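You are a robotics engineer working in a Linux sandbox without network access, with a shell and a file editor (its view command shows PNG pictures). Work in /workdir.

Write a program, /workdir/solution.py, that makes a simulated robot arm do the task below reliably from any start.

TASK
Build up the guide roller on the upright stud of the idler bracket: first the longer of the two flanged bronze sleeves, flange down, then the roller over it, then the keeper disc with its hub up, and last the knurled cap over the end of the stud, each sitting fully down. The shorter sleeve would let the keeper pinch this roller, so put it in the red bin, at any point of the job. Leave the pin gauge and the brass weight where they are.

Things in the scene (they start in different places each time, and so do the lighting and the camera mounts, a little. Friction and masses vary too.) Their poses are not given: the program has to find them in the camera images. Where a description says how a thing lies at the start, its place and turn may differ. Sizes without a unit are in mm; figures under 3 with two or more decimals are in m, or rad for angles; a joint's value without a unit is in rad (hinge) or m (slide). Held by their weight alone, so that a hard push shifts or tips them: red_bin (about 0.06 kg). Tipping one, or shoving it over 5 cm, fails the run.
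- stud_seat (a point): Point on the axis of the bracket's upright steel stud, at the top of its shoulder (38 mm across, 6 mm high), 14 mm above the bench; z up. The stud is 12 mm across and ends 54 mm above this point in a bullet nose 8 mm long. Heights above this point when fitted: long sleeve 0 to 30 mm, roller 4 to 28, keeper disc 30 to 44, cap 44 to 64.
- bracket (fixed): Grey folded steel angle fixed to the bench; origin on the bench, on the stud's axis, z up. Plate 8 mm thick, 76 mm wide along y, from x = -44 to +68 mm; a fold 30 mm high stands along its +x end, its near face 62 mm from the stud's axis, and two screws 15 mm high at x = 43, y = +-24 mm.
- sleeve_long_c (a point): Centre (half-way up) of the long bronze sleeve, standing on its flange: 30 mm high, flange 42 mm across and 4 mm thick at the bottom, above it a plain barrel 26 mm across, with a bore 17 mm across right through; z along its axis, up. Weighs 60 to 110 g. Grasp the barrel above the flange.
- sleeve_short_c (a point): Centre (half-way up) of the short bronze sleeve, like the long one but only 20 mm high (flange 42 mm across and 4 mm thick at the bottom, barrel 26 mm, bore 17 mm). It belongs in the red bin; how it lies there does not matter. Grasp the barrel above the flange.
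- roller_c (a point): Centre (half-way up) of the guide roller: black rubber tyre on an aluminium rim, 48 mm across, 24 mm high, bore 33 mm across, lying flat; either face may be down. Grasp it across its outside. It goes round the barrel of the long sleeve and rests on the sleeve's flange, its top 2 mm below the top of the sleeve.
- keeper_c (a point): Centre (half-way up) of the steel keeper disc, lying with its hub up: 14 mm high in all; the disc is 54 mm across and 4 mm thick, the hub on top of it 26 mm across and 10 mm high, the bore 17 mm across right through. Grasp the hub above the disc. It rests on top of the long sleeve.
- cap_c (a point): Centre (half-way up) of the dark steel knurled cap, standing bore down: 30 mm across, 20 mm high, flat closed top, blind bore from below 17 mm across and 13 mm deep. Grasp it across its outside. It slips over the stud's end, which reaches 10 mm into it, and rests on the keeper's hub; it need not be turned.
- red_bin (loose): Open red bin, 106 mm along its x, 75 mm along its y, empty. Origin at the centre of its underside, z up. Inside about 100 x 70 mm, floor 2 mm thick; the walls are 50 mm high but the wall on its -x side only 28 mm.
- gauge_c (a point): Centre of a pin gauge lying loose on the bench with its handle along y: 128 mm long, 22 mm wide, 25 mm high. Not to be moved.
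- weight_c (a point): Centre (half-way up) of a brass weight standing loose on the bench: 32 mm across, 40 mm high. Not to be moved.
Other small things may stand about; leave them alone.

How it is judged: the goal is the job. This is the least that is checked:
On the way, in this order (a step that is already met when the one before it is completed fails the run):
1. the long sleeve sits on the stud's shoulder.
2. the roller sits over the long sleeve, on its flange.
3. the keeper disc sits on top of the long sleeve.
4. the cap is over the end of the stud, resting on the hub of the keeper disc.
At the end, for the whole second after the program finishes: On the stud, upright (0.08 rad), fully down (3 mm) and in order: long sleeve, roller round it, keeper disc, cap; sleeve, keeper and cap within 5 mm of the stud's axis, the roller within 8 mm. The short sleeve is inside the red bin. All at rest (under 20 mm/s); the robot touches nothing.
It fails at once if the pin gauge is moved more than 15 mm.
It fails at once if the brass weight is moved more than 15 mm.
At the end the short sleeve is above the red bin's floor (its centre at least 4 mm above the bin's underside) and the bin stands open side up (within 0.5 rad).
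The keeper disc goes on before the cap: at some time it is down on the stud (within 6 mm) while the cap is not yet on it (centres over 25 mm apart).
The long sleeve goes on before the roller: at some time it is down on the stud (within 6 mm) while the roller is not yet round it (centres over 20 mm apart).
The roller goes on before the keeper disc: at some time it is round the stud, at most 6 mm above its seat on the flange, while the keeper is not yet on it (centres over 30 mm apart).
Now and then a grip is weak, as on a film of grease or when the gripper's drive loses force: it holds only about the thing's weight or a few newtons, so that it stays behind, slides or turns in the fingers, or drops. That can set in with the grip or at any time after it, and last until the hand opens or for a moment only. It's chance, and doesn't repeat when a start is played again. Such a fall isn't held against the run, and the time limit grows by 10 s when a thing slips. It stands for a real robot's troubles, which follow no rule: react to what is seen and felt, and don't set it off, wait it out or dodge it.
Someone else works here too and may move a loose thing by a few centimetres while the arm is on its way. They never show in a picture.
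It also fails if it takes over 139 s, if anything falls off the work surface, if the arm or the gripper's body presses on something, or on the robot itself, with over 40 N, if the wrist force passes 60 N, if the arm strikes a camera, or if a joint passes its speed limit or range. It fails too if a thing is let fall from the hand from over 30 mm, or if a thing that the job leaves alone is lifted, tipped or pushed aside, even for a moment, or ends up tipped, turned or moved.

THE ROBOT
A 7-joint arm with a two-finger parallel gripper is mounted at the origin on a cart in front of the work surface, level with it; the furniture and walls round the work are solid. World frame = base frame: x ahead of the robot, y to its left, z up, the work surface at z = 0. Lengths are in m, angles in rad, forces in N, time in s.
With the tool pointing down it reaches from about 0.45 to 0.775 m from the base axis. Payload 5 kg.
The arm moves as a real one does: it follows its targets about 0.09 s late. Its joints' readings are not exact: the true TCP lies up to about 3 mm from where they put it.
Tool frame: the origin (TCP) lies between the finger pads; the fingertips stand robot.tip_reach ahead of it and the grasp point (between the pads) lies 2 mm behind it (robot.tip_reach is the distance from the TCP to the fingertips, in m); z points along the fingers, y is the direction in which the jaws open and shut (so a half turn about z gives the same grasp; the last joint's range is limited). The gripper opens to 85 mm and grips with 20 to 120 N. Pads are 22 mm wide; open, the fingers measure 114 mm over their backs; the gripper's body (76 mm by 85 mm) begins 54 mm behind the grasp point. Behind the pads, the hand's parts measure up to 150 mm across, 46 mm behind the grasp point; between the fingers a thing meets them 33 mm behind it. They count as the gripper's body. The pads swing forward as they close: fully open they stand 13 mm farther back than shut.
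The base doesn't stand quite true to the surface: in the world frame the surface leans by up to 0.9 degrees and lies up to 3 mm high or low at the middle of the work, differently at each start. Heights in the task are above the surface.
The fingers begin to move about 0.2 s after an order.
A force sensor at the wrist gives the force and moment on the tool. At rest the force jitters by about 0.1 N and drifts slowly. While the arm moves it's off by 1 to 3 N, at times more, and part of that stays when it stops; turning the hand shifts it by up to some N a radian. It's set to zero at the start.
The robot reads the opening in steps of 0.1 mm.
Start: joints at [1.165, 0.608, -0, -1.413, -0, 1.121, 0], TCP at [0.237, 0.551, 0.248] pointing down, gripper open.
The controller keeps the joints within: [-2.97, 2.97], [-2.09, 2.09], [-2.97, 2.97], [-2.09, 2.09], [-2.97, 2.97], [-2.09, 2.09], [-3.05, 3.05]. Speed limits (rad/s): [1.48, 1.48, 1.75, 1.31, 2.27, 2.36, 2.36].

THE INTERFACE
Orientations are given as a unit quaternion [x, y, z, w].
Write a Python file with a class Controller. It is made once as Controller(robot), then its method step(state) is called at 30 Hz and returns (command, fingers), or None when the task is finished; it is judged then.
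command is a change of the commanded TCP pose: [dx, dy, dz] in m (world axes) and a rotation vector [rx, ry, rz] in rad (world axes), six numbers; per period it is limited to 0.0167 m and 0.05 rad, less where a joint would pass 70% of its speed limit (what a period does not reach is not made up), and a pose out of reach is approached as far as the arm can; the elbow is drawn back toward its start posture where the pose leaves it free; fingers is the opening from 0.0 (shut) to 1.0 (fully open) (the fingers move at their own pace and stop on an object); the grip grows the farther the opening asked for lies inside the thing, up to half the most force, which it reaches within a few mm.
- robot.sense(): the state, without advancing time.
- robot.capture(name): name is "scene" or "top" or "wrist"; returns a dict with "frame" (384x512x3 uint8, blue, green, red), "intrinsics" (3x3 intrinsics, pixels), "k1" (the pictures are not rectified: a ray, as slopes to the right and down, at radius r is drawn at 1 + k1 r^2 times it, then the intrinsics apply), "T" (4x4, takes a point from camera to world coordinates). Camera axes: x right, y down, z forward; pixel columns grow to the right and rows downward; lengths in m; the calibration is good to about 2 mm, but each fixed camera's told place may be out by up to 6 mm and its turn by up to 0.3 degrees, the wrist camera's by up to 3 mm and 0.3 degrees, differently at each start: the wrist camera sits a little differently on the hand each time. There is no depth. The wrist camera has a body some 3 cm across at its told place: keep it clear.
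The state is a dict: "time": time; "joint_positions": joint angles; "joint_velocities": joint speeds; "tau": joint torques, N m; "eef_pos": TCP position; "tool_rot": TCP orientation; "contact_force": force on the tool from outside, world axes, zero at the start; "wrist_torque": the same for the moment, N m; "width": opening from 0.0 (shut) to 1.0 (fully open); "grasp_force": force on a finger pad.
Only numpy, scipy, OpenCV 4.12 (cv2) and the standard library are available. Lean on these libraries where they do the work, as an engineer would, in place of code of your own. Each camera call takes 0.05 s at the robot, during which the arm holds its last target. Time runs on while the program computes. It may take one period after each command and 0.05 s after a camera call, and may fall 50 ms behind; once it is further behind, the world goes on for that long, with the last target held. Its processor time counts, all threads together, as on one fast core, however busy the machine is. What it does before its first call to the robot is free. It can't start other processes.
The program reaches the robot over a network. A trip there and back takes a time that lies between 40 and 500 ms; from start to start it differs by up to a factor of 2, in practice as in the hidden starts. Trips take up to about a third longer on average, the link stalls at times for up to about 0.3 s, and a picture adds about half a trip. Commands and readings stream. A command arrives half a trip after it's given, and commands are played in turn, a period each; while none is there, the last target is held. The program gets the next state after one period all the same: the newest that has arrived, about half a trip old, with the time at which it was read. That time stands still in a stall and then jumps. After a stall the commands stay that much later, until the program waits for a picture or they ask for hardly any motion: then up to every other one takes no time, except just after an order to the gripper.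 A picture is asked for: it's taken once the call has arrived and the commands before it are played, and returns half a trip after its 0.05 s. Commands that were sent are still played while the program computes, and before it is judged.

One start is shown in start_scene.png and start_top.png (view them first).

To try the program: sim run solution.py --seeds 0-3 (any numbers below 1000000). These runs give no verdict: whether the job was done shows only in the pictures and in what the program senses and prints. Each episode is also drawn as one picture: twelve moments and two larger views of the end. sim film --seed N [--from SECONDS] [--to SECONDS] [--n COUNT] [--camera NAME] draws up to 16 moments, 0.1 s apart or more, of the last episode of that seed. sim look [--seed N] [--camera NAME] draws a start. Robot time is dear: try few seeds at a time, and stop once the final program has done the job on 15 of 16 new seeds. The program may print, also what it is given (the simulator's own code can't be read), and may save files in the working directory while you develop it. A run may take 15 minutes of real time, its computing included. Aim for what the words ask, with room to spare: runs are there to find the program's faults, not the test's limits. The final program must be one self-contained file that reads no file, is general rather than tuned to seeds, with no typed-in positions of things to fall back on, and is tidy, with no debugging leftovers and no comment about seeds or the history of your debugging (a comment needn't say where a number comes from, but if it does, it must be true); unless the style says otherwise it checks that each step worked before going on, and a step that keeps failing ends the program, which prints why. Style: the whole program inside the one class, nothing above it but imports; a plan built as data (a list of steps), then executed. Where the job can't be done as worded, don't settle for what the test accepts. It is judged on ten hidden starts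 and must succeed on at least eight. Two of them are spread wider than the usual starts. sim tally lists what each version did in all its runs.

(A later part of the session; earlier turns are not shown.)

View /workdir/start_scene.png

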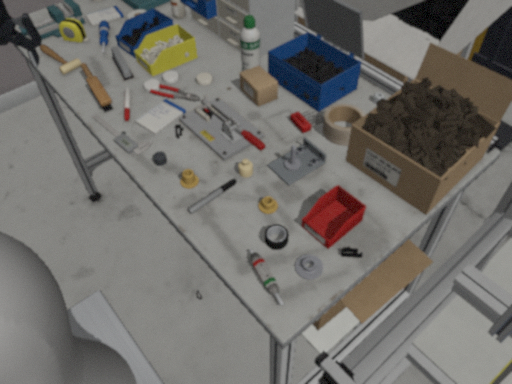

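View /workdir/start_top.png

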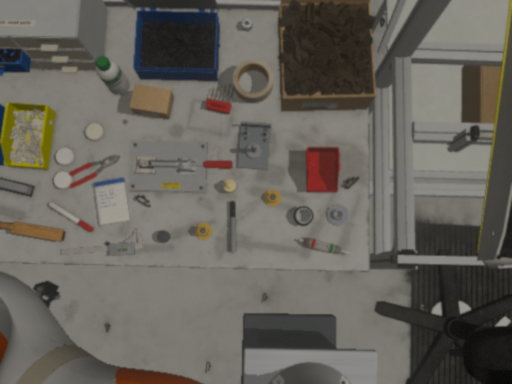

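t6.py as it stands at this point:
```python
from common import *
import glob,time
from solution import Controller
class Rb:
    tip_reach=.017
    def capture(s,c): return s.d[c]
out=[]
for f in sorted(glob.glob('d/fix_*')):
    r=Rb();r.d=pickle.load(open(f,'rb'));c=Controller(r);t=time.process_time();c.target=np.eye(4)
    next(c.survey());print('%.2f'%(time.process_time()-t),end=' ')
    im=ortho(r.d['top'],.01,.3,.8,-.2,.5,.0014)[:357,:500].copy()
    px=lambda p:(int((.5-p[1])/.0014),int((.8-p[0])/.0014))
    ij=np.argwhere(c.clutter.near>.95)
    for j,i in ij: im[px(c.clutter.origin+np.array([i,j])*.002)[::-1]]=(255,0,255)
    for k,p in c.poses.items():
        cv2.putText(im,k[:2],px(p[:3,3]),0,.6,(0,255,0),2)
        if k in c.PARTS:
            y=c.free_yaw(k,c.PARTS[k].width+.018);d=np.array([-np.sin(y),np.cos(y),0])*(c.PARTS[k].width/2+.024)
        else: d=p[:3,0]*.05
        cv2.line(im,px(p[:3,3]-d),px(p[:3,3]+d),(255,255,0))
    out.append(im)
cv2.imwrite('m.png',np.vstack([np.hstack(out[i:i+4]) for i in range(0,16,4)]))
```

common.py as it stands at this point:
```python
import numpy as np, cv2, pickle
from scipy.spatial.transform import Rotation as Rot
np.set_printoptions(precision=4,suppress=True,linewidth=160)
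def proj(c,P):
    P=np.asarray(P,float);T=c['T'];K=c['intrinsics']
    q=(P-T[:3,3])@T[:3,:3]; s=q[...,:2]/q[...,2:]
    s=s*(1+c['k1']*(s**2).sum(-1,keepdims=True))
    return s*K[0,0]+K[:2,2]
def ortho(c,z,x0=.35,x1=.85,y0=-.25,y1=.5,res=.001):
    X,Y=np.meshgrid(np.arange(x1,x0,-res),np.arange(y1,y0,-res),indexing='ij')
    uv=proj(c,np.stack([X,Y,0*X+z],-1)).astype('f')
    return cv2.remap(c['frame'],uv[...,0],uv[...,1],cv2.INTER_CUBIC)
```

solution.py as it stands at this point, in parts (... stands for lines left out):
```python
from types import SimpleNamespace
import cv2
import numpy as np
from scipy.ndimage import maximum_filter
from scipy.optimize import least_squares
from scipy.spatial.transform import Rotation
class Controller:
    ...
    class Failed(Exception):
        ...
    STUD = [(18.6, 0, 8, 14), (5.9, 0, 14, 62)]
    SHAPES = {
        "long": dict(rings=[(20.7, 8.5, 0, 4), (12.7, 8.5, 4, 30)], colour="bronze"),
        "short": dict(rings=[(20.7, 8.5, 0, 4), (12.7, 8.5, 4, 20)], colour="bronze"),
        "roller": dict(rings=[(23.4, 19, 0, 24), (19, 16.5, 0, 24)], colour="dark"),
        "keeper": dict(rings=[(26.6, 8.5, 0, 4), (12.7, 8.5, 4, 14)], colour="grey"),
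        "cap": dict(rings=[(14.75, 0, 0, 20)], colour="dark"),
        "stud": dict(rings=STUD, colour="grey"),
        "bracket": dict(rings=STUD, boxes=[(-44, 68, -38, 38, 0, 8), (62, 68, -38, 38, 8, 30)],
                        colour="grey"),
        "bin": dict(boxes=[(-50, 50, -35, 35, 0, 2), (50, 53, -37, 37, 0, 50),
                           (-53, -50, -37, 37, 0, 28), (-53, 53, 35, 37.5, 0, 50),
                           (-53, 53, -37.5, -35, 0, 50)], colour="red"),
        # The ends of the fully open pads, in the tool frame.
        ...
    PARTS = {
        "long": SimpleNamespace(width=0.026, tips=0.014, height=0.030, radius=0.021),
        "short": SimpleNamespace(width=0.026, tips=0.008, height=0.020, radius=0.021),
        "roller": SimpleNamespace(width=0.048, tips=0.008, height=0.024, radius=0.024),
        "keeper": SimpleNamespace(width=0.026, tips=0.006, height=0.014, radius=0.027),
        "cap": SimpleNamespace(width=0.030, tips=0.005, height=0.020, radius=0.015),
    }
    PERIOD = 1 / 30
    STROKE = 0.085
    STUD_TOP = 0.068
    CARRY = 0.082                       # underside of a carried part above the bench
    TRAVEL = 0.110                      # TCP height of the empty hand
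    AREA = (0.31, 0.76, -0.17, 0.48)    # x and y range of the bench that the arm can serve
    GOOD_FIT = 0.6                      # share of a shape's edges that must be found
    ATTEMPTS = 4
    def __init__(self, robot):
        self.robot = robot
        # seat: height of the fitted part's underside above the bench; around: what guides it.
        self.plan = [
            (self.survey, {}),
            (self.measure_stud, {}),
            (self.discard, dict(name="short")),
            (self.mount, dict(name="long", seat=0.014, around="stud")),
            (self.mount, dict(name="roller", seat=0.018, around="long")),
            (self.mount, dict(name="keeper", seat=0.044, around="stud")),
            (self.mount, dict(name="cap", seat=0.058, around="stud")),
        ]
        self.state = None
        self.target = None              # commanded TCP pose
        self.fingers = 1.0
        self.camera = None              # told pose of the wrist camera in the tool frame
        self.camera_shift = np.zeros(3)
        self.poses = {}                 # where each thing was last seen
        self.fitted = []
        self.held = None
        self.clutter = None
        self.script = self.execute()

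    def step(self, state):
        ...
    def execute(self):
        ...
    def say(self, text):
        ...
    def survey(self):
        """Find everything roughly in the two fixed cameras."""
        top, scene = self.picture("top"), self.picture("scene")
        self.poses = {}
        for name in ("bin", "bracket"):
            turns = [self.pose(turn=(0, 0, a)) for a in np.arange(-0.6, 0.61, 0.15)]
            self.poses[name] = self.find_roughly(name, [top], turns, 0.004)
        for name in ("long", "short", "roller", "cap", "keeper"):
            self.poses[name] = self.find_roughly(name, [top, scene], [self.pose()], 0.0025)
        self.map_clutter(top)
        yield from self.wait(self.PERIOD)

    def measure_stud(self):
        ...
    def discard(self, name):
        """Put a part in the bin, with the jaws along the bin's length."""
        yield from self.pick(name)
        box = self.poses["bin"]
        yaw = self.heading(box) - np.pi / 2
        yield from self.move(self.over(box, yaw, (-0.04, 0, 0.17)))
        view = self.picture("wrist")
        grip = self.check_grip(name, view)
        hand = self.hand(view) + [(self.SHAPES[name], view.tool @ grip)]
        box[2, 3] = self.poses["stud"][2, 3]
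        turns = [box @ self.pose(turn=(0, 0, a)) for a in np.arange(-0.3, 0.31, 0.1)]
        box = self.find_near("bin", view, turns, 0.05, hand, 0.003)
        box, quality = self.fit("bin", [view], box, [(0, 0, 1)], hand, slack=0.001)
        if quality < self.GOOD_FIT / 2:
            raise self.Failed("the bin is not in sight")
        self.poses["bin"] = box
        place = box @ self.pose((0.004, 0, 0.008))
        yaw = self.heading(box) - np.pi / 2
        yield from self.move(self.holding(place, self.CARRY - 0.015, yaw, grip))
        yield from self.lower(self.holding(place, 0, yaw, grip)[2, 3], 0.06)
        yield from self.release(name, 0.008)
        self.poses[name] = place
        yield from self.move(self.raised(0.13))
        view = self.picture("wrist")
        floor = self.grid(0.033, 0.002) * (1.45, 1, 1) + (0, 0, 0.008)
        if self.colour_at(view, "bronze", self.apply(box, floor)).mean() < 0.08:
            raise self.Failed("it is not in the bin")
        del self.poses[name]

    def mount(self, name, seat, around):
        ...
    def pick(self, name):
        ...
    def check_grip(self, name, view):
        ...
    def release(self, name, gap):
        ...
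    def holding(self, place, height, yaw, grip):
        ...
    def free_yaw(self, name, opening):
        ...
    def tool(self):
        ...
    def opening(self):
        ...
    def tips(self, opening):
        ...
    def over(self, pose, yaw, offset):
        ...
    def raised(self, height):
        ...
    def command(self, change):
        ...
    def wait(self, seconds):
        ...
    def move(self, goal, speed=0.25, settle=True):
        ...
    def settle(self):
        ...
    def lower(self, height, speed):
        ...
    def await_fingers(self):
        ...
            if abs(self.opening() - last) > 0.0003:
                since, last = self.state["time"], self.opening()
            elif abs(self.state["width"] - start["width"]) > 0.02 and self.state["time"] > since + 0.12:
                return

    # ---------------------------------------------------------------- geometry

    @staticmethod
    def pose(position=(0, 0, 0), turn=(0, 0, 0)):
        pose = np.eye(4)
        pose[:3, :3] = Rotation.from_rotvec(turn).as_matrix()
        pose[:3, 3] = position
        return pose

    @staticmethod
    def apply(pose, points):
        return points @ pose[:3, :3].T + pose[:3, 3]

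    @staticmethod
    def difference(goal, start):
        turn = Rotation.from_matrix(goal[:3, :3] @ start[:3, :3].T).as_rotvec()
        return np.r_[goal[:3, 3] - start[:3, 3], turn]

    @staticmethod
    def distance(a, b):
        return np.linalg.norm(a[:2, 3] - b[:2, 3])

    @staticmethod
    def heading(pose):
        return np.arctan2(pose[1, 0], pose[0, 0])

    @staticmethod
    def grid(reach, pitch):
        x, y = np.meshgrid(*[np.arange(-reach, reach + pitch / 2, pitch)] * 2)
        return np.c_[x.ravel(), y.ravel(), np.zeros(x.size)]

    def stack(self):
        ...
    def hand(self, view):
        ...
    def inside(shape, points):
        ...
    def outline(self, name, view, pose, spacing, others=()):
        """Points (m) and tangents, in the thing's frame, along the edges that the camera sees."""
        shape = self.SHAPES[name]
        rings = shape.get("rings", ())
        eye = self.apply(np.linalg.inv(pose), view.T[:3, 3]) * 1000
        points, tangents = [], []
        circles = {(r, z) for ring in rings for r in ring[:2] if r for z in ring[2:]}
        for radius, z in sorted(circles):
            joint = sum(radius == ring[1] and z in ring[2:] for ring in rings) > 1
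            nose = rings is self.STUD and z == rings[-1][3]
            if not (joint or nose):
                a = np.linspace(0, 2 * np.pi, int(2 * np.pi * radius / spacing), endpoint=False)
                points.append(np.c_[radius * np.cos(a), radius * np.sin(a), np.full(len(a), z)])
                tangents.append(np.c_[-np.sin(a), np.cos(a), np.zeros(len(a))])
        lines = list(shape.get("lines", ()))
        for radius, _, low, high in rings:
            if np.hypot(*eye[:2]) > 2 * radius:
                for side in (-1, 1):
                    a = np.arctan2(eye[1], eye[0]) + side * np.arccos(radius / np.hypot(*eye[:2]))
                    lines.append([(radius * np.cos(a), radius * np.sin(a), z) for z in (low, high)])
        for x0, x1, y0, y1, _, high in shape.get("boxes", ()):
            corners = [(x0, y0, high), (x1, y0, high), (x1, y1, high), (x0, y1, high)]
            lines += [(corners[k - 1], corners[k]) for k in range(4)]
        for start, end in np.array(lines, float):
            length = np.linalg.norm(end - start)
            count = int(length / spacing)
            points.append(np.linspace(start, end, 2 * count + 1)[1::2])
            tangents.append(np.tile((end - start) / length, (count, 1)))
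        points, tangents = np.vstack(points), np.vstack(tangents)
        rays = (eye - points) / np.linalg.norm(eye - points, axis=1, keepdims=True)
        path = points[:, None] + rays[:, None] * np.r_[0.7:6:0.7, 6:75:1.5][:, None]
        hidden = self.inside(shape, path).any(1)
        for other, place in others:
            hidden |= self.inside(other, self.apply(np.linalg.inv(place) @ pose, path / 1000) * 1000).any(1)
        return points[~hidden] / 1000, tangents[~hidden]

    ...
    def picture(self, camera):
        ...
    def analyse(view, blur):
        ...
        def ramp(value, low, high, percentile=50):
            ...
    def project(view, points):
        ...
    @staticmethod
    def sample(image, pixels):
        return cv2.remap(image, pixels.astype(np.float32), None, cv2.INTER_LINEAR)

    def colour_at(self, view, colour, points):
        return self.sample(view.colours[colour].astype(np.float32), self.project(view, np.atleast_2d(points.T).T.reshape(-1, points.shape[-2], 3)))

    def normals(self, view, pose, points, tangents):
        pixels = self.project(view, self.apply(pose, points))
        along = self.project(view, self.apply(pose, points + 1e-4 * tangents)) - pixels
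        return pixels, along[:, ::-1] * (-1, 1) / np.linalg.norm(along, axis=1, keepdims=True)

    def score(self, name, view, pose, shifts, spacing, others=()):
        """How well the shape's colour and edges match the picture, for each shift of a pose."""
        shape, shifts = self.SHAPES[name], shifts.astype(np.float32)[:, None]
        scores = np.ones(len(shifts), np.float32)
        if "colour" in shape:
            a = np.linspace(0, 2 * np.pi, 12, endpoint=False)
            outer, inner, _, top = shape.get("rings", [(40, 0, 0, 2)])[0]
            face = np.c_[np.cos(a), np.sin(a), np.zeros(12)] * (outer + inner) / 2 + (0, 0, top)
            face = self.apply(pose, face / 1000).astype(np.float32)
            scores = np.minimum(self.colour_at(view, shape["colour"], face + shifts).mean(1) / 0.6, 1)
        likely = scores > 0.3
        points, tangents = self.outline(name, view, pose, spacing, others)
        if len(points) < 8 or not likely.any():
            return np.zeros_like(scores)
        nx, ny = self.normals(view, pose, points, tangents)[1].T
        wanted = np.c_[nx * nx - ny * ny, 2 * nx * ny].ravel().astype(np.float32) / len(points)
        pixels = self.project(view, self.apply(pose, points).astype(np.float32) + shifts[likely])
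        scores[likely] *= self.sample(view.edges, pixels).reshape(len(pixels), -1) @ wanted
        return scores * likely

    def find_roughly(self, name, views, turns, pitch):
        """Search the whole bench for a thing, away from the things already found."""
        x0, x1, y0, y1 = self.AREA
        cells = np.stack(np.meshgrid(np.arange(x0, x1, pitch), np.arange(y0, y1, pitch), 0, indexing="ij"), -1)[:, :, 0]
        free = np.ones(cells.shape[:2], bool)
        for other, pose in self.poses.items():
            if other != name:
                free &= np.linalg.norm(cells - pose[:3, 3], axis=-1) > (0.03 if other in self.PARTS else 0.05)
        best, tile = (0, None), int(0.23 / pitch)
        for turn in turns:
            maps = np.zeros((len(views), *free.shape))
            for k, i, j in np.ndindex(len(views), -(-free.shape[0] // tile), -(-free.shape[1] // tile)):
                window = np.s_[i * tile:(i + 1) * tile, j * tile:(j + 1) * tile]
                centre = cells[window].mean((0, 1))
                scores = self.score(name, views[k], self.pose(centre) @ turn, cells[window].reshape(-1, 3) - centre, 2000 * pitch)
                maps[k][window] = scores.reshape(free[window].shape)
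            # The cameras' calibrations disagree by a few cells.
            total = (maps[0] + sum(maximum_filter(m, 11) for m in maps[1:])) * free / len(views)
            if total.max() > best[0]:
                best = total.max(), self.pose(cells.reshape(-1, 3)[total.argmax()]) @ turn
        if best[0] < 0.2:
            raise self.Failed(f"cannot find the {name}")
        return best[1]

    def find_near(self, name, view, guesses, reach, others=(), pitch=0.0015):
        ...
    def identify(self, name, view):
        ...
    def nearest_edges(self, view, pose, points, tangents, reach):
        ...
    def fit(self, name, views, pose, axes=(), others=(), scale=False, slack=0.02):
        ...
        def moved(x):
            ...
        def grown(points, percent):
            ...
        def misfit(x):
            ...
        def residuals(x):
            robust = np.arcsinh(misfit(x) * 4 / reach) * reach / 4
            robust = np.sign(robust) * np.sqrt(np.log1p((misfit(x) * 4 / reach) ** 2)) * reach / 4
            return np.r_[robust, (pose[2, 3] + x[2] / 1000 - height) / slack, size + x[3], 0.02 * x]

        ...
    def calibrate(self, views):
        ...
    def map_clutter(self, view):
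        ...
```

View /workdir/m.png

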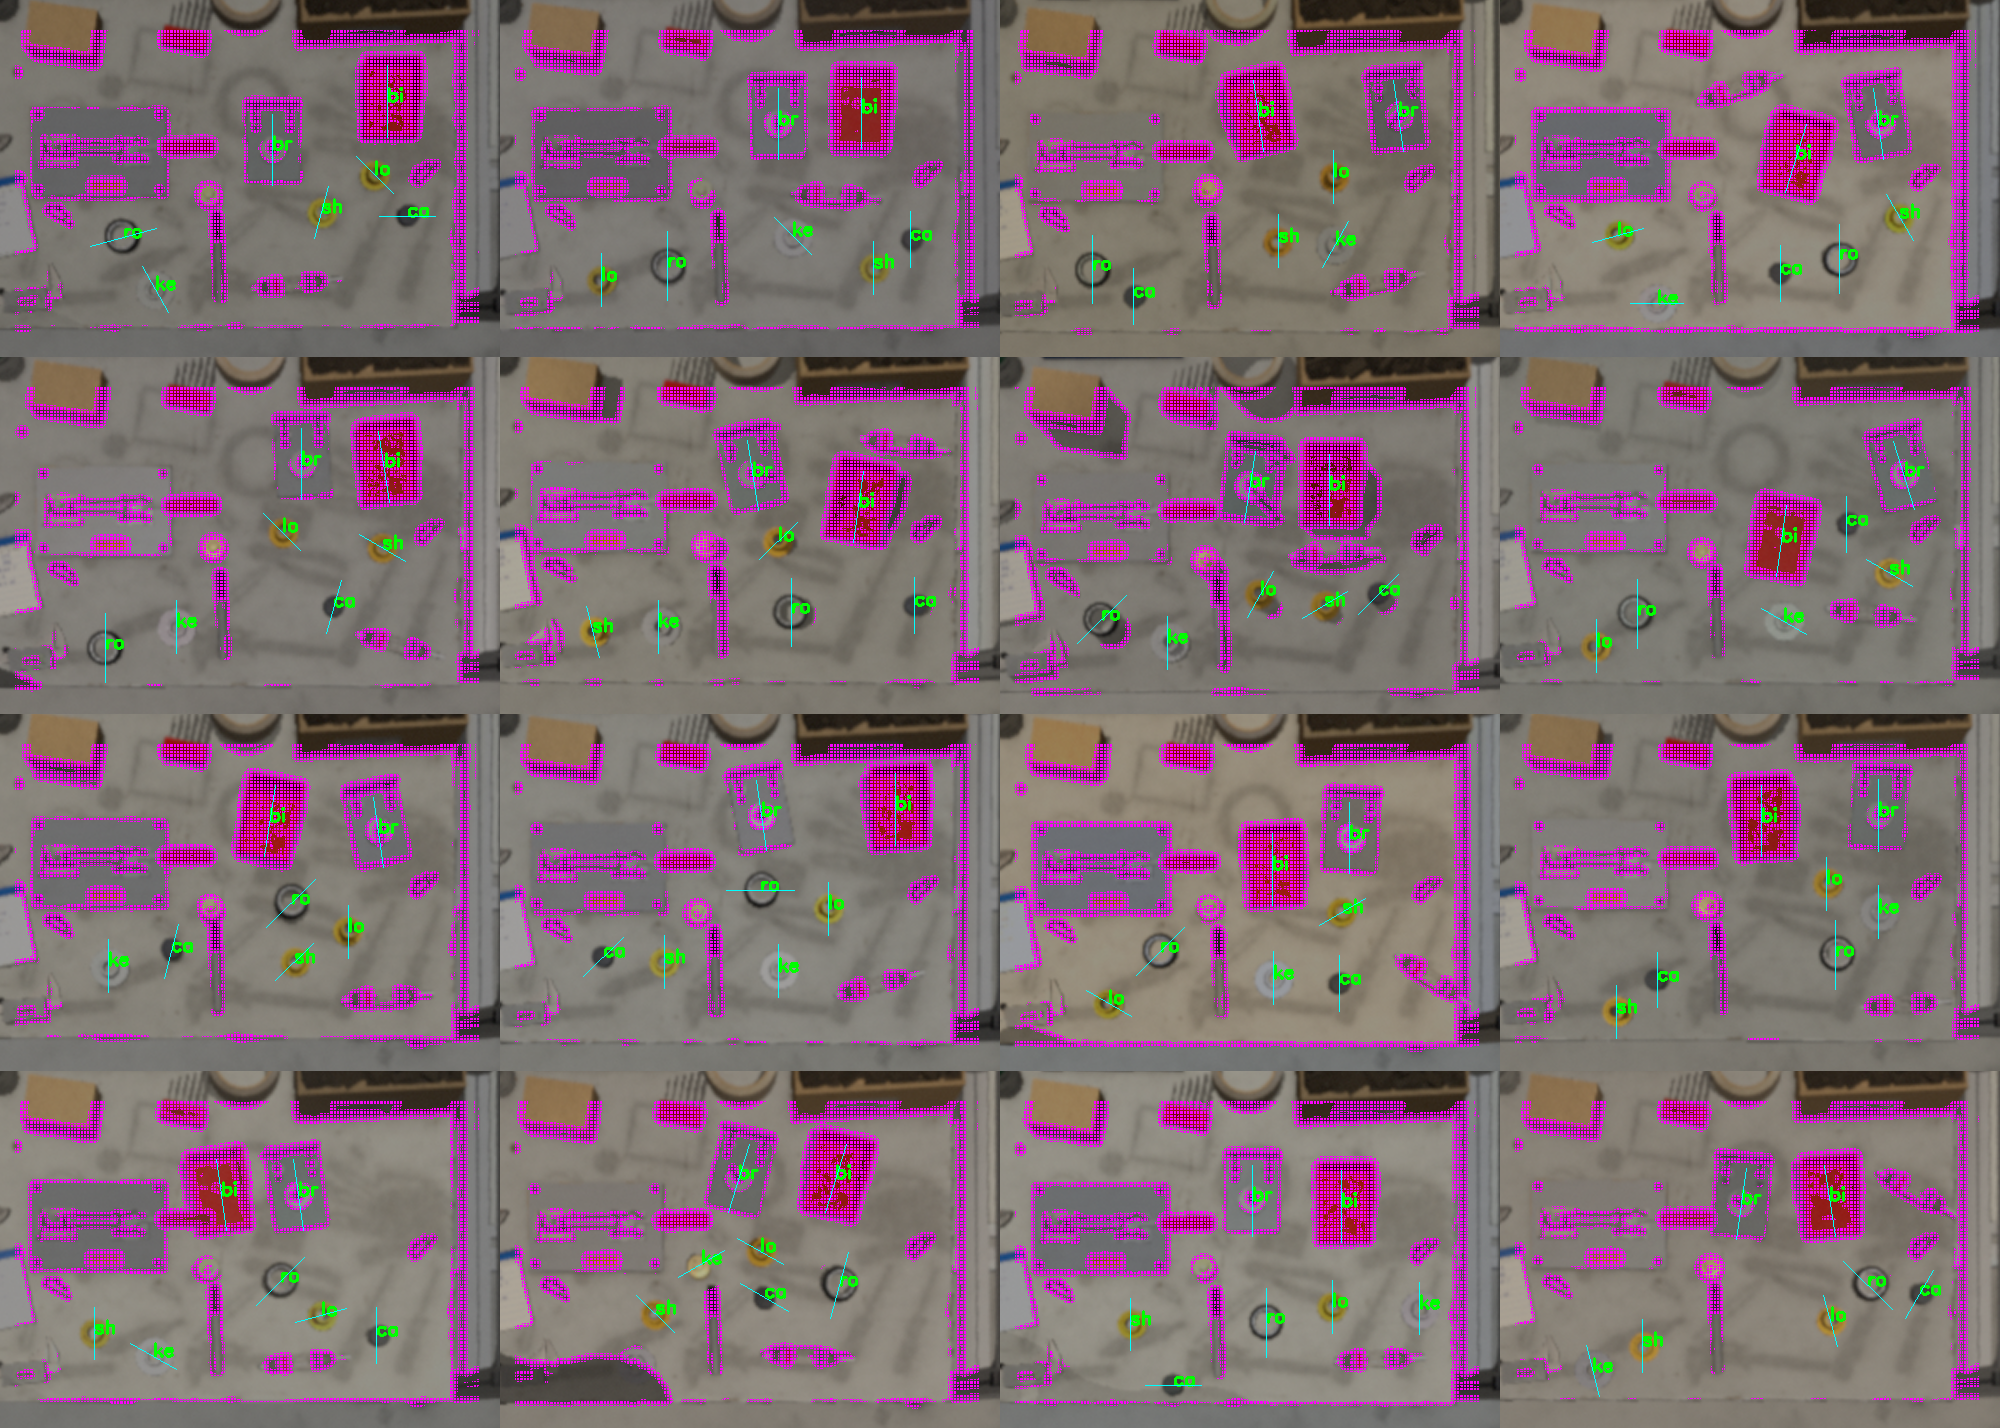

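```bash
cd /workdir; python3 - <<'E'
s=open('solution.py').read()
a=s.index('    @staticmethod\n    def project');b=s.index('    def normals')
s=s[:a]+'''    @staticmethod
    def project(view, points, shifts=None):
        """Pixels of world points; with shifts, one row of pixels for each shift of all points."""
        local = np.einsum("...i,ij->j...", points - view.T[:3, 3], view.T[:3, :3])
        if shifts is not None:
            moves = np.einsum("ni,ij->jn", shifts, view.T[:3, :3]).astype(np.float32, order="C")
            local = local.astype(np.float32, order="C")[:, None] + moves[..., None]
        x, y = local[:2] / local[2]
        gain = 1 + float(view.k1) * np.minimum(x * x + y * y, 2)
        (fx, _, cx), (_, fy, cy) = view.K[:2].tolist()
        return np.stack([x * gain * fx + cx, y * gain * fy + cy], -1)

    @staticmethod
    def sample(image, pixels):
        return cv2.remap(image, pixels.astype(np.float32, copy=False), None, cv2.INTER_LINEAR)

'''+s[b:]
a=s.index('        shape, shifts = self.SHAPES[name], shifts');b=s.index('    def find_roughly')
s=s[:a]+'''        shape = self.SHAPES[name]
        scores = np.ones(len(shifts), np.float32)
        if "colour" in shape:
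            a = np.linspace(0, 2 * np.pi, 8, endpoint=False)
            outer, inner, _, top = shape.get("rings", [(35, 0, 0, 2)])[0]
            for radius in inner + (outer - inner) * np.array([0.25, 0.75]):
                face = np.c_[radius * np.cos(a), radius * np.sin(a), np.full(8, top)] / 1000
                share = self.sample(view.colours[shape["colour"]], self.project(view, self.apply(pose, face), shifts))
                scores = np.minimum(scores, share.mean(1) / 0.7)
        likely = scores > 0.3
        if not likely.any():
            return np.zeros_like(scores)
        points, tangents = self.outline(name, view, pose, spacing, others)
        if len(points) < 8:
            return np.zeros_like(scores)
        nx, ny = self.normals(view, pose, points, tangents)[1].T
        wanted = np.c_[nx * nx - ny * ny, 2 * nx * ny].ravel().astype(np.float32) / len(points)
        seen = self.sample(view.edges, self.project(view, self.apply(pose, points), shifts[likely]))
        scores[likely] *= np.einsum("nk,k->n", seen.reshape(len(seen), -1), wanted)
        return scores * likely

'''+s[b:]
s=s.replace('''        if self.colour_at(view, "bronze", self.apply(box, floor)).mean() < 0.08:''','''        if self.sample(view.colours["bronze"], self.project(view, self.apply(box, floor))[None]).mean() < 0.08:''')
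s=s.replace("        self.robot = robot\n","        cv2.setNumThreads(1)\n        self.robot = robot\n")
s=s.replace("            robust = np.arcsinh(misfit(x) * 4 / reach) * reach / 4\n            robust = np.sign(robust) * np.sqrt(np.log1p((misfit(x) * 4 / reach) ** 2)) * reach / 4\n","            errors = misfit(x) * 4 / reach\n            robust = np.sign(errors) * np.sqrt(np.log1p(errors ** 2)) * reach / 4\n")
s=s.replace("return points @ pose[:3, :3].T + pose[:3, 3]","return np.einsum(\"ij,...j->...i\", pose[:3, :3], points) + pose[:3, 3]")
s=s.replace("self.find_roughly(name, [top], turns, 0.004)","self.find_roughly(name, [top], turns, 0.005)").replace("[self.pose()], 0.0025)","[self.pose()], 0.003)")
open('solution.py','w').write(s)
E
sed -i "s/^    im=ortho/    print({k:(p[:2,3]*1e3).round().astype(int).tolist() for k,p in c.poses.items()});im=ortho/" t6.py; python3 t6.py
cat > devtail.py <<'E'


import pickle as _pk, time as _tm
_Base = Controller
class Controller(_Base):
    def __init__(s, robot):
        super().__init__(robot); s.log=[]; s.views=[]; s.fits=[]; s.msgs=[]
    def picture(s, cam):
        v=super().picture(cam); v.id=len(s.views); v.time=s.state['time']
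        s.views.append({k:(x.copy() if hasattr(x,'copy') else x) for k,x in vars(v).items() if k not in('tensor','edges','colours')}); return v
    def fit(s,name,views,pose,*a,**k):
        p,q=super().fit(name,views,pose,*a,**k)
        s.fits.append((name,[v.id for v in views],p.copy(),q,s.state['time'],bool(s.held))); return p,q
    def say(s,t): s.msgs.append((s.state['time'],t)); super().say(t)
    def step(s, st):
        try: r=super().step(st)
        except Exception:
            import traceback; traceback.print_exc(); r=None
        s.log.append((st['time'],*st['eef_pos'],*s.target[:3,3],st['width']*85,s.fingers*85,st['grasp_force'],*st['contact_force'],*st['joint_positions']))
        if not hasattr(s,'tag'): s.tag='%08x_%d'%(int(s.views[0]['frame'].sum()),int(_tm.time())%100000); print('tag',s.tag); s.saved=0
        if r is None or (len(s.log)%150==0):
            with open('d/run_%s.pkl'%s.tag,'ab') as f: _pk.dump(dict(log=s.log,views=s.views[s.saved:],fits=s.fits,msgs=s.msgs,shift=s.camera_shift),f)
            s.saved=len(s.views)
        return r
E
cat > an.py <<'E'
import sys,glob,os
from common import *
from types import SimpleNamespace as NS
from solution import Controller
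class Rb: tip_reach=.017
C=Controller(Rb())
def load(tag):
    f=max(glob.glob('d/run_*%s*.pkl'%tag),key=os.path.getmtime);V=[]
    with open(f,'rb') as h:
        while 1:
            try:d=pickle.load(h);V+=d['views']
            except EOFError:break
    d['views']=[NS(**v) for v in V];d['log']=np.array(d['log']);return d
if __name__=='__main__':
    d=load(sys.argv[1]);t0,t1=(float(x) for x in sys.argv[2:4]) if len(sys.argv)>2 else (0,999)
    print('shift',d['shift']*1e3);ims={}
    for name,ids,p,q,t,held in d['fits']:
        if not t0<=t<=t1: continue
        v=d['views'][ids[-1]];g=np.linalg.inv(v.tool)@p
        print('%.1f'%t,name,ids,(p[:3,3]*1e3).round(1),'tilt %.1f'%np.degrees(np.arccos(min(1,p[2,2]))),'q %.2f'%q,(g[:3,3]*1e3).round(1) if held else '')
        if name=='pads':continue
        im=ims[ids[-1]]=v.frame.copy() if name!='bin' or 1 else 0
        for u in C.project(v,C.apply(p,C.outline(name,v,p,3,C.hand(v))[0])): cv2.circle(im,tuple(u.round().astype(int)),0,(0,255,0),-1)
    L=[]
    for v in d['views']:
        if t0<=v.time<=t1 and hasattr(v,'tool'):
            im=ims.get(v.id,v.frame.copy());cv2.putText(im,'%d t=%.1f'%(v.id,v.time),(70,60),0,.7,(255,0,255),2);L.append(im if t1<999 else im[30:340,60:460])
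    n=5 if t1==999 else 3
    while len(L)%n:L.append(L[0]*0)
    cv2.imwrite('m.png',np.vstack([np.hstack(L[i:i+n]) for i in range(0,len(L),n)]))
E
cat solution.py devtail.py > dev.py; sim run dev.py --seeds 1; python3 an.py ''
```

View /workdir/m.png

```text
0.87 {'bin': [660, -45], 'bracket': [590, 120], 'long': [553, -23], 'short': [502, 49], 'roller': [469, 328], 'cap': [499, -68], 'keeper': [394, 283]}
0.82 {'bin': [645, -5], 'bracket': [625, 110], 'long': [409, 358], 'short': [424, -23], 'roller': [427, 262], 'cap': [463, -77], 'keeper': [469, 91]}
0.82 {'bin': [640, 140], 'bracket': [635, -55], 'long': [553, 34], 'short': [463, 112], 'roller': [421, 367], 'cap': [385, 310], 'keeper': [457, 31]}
0.82 {'bin': [580, 85], 'bracket': [625, -30], 'long': [469, 334], 'short': [496, -59], 'roller': [436, 25], 'cap': [418, 109], 'keeper': [376, 280]}
0.83 {'bin': [650, -40], 'bracket': [650, 75], 'long': [553, 103], 'short': [532, -35], 'roller': [394, 349], 'cap': [451, 34], 'keeper': [421, 253]}
0.84 {'bin': [590, 0], 'bracket': [635, 150], 'long': [541, 109], 'short': [415, 370], 'roller': [442, 94], 'cap': [451, -80], 'keeper': [424, 277]}
0.83 {'bin': [615, 40], 'bracket': [620, 150], 'long': [469, 136], 'short': [454, 46], 'roller': [433, 358], 'cap': [469, -29], 'keeper': [400, 265]}
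0.82 {'bin': [545, 105], 'bracket': [635, -65], 'long': [394, 367], 'short': [499, -44], 'roller': [442, 307], 'cap': [565, 13], 'keeper': [430, 103]}
0.86 {'bin': [645, 125], 'bracket': [635, -30], 'long': [496, 13], 'short': [454, 88], 'roller': [532, 94], 'cap': [469, 259], 'keeper': [445, 346]}
0.86 {'bin': [665, -50], 'bracket': [655, 135], 'long': [526, 40], 'short': [451, 271], 'roller': [550, 136], 'cap': [460, 355], 'keeper': [442, 109]}
0.90 {'bin': [585, 115], 'bracket': [625, 10], 'long': [394, 349], 'short': [523, 22], 'roller': [466, 274], 'cap': [424, 25], 'keeper': [430, 118]}
0.96 {'bin': [650, 130], 'bracket': [660, -30], 'long': [562, 40], 'short': [382, 337], 'roller': [463, 31], 'cap': [427, 280], 'keeper': [523, -32]}
0.87 {'bin': [625, 190], 'bracket': [625, 85], 'long': [457, 49], 'short': [433, 367], 'roller': [505, 109], 'cap': [430, -26], 'keeper': [400, 283]}
0.84 {'bin': [650, 30], 'bracket': [650, 165], 'long': [547, 136], 'short': [460, 283], 'roller': [502, 28], 'cap': [481, 130], 'keeper': [529, 217]}
0.87 {'bin': [610, 20], 'bracket': [620, 145], 'long': [469, 37], 'short': [445, 316], 'roller': [448, 127], 'cap': [361, 259], 'keeper': [466, -86]}
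0.95 {'bin': [620, 40], 'bracket': [615, 165], 'long': [451, 37], 'short': [415, 298], 'roller': [502, -14], 'cap': [487, -89], 'keeper': [382, 370]}
seed 1: ran (85.9 s, 0.78 s of it while the program computed)
  peaks (forces smoothed over 0.04 s; joint_speed as a share of its limit): {'wrist_N': 19.48, 'joint_speed': 0.62}
  printed:
    tag 0344f09c_15651
       0.7 s  survey: done
       8.2 s  measure_stud: done
      21.9 s  discard short: done
      34.5 s  mount long: done
      54.7 s  mount roller: done
      69.8 s  mount keeper: done
      84.3 s  mount cap: done
seed 1 drawn, picture: /workdir/pics/film_20_1.png
1 run
shift [ 1.2645  0.877  -0.8393]
8.2 pads [2, 3] [-1.3 -0.9  0.8] tilt 0.0 q 0.95 
8.2 stud [2, 3] [642.3 -67.2   1.7] tilt 0.0 q 0.93 
12.6 short [4] [467.5 102.7   2.5] tilt 0.0 q 0.93 
13.5 short [5] [467.1 103.    2.6] tilt 0.0 q 0.90 
13.5 short [4, 5] [467.3 102.8   2.8] tilt 0.0 q 0.88 
16.2 short [6] [467.  104.   83.4] tilt 3.3 q 0.78 [-1.2  0.3 26. ]
17.9 short [7] [633.6 180.7 141.4] tilt 3.2 q 0.79 [-1.2  0.2 28.5]
17.9 bin [7] [646.9 128.5   2.9] tilt 0.0 q 0.53 [ 52.4  -5.2 167.1]
23.9 long [9] [558.5  23.    1.3] tilt 0.0 q 0.90 
24.8 long [10] [558.1  23.4   1.2] tilt 0.0 q 0.91 
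24.8 long [9, 10] [558.3  23.1   1.5] tilt 0.0 q 0.87 
27.6 long [11] [557.9  24.4  82.3] tilt 4.9 q 0.79 [-1.3  0.4 31.9]
28.8 long [12] [642.3 -67.2  83.8] tilt 5.0 q 0.77 [-1.3  0.4 31.8]
34.5 long [13] [642.9 -69.   15.2] tilt 0.0 q 0.92 
34.5 long [13] [642.9 -69.1  15.7] tilt 0.0 q 0.91 
39.2 roller [14] [429.6 363.2   3. ] tilt 0.0 q 0.87 
40.6 roller [15] [429.1 363.1   2.4] tilt 0.0 q 0.82 
40.6 roller [14, 15] [429.2 363.    3.2] tilt 0.0 q 0.82 
43.7 roller [16] [429.2 362.9  85.8] tilt 3.2 q 0.79 [ 0. -0. 22.]
48.2 roller [17] [642.5 -68.4  81.9] tilt 0.9 q 0.84 [-0.7  0.2 23.8]
54.7 roller [18] [643.  -69.6  17.8] tilt 0.0 q 0.87 
54.7 roller [18] [643.2 -70.1  19.6] tilt 0.0 q 0.82 
57.2 keeper [19] [463.3  21.7   2.9] tilt 0.0 q 0.87 
58.4 keeper [20] [463.1  21.9   3.5] tilt 0.0 q 0.82 
58.4 keeper [19, 20] [463.2  21.9   3. ] tilt 0.0 q 0.84 
61.1 keeper [21] [463.3  21.7  85.6] tilt 1.6 q 0.90 [ 0.1 -0.2 22.1]
63.8 keeper [22] [642.1 -66.7  83. ] tilt 0.9 q 0.77 [-0.3 -0.2 22.8]
69.8 keeper [23] [642.1 -67.2  45. ] tilt 0.0 q 0.89 
69.8 keeper [23] [642.2 -67.4  45.7] tilt 0.0 q 0.88 
73.1 cap [24] [392.  303.7   2.1] tilt 0.0 q 0.95 
74.1 cap [25] [391.8 304.1   2.2] tilt 0.0 q 0.91 
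74.1 cap [24, 25] [392.  303.8   2.8] tilt 0.0 q 0.92 
76.8 cap [26] [391.3 305.9  83.9] tilt 15.7 q 1.00 [-2.1  0.8 22.3]
80.1 cap [27] [643.4 -68.4  87.5] tilt 16.7 q 0.87 [-0.7 -0.1 18.6]
84.3 cap [28] [642.4 -67.4  57.9] tilt 0.0 q 0.93 
84.3 cap [28] [642.6 -68.1  59.7] tilt 0.0 q 0.95
```

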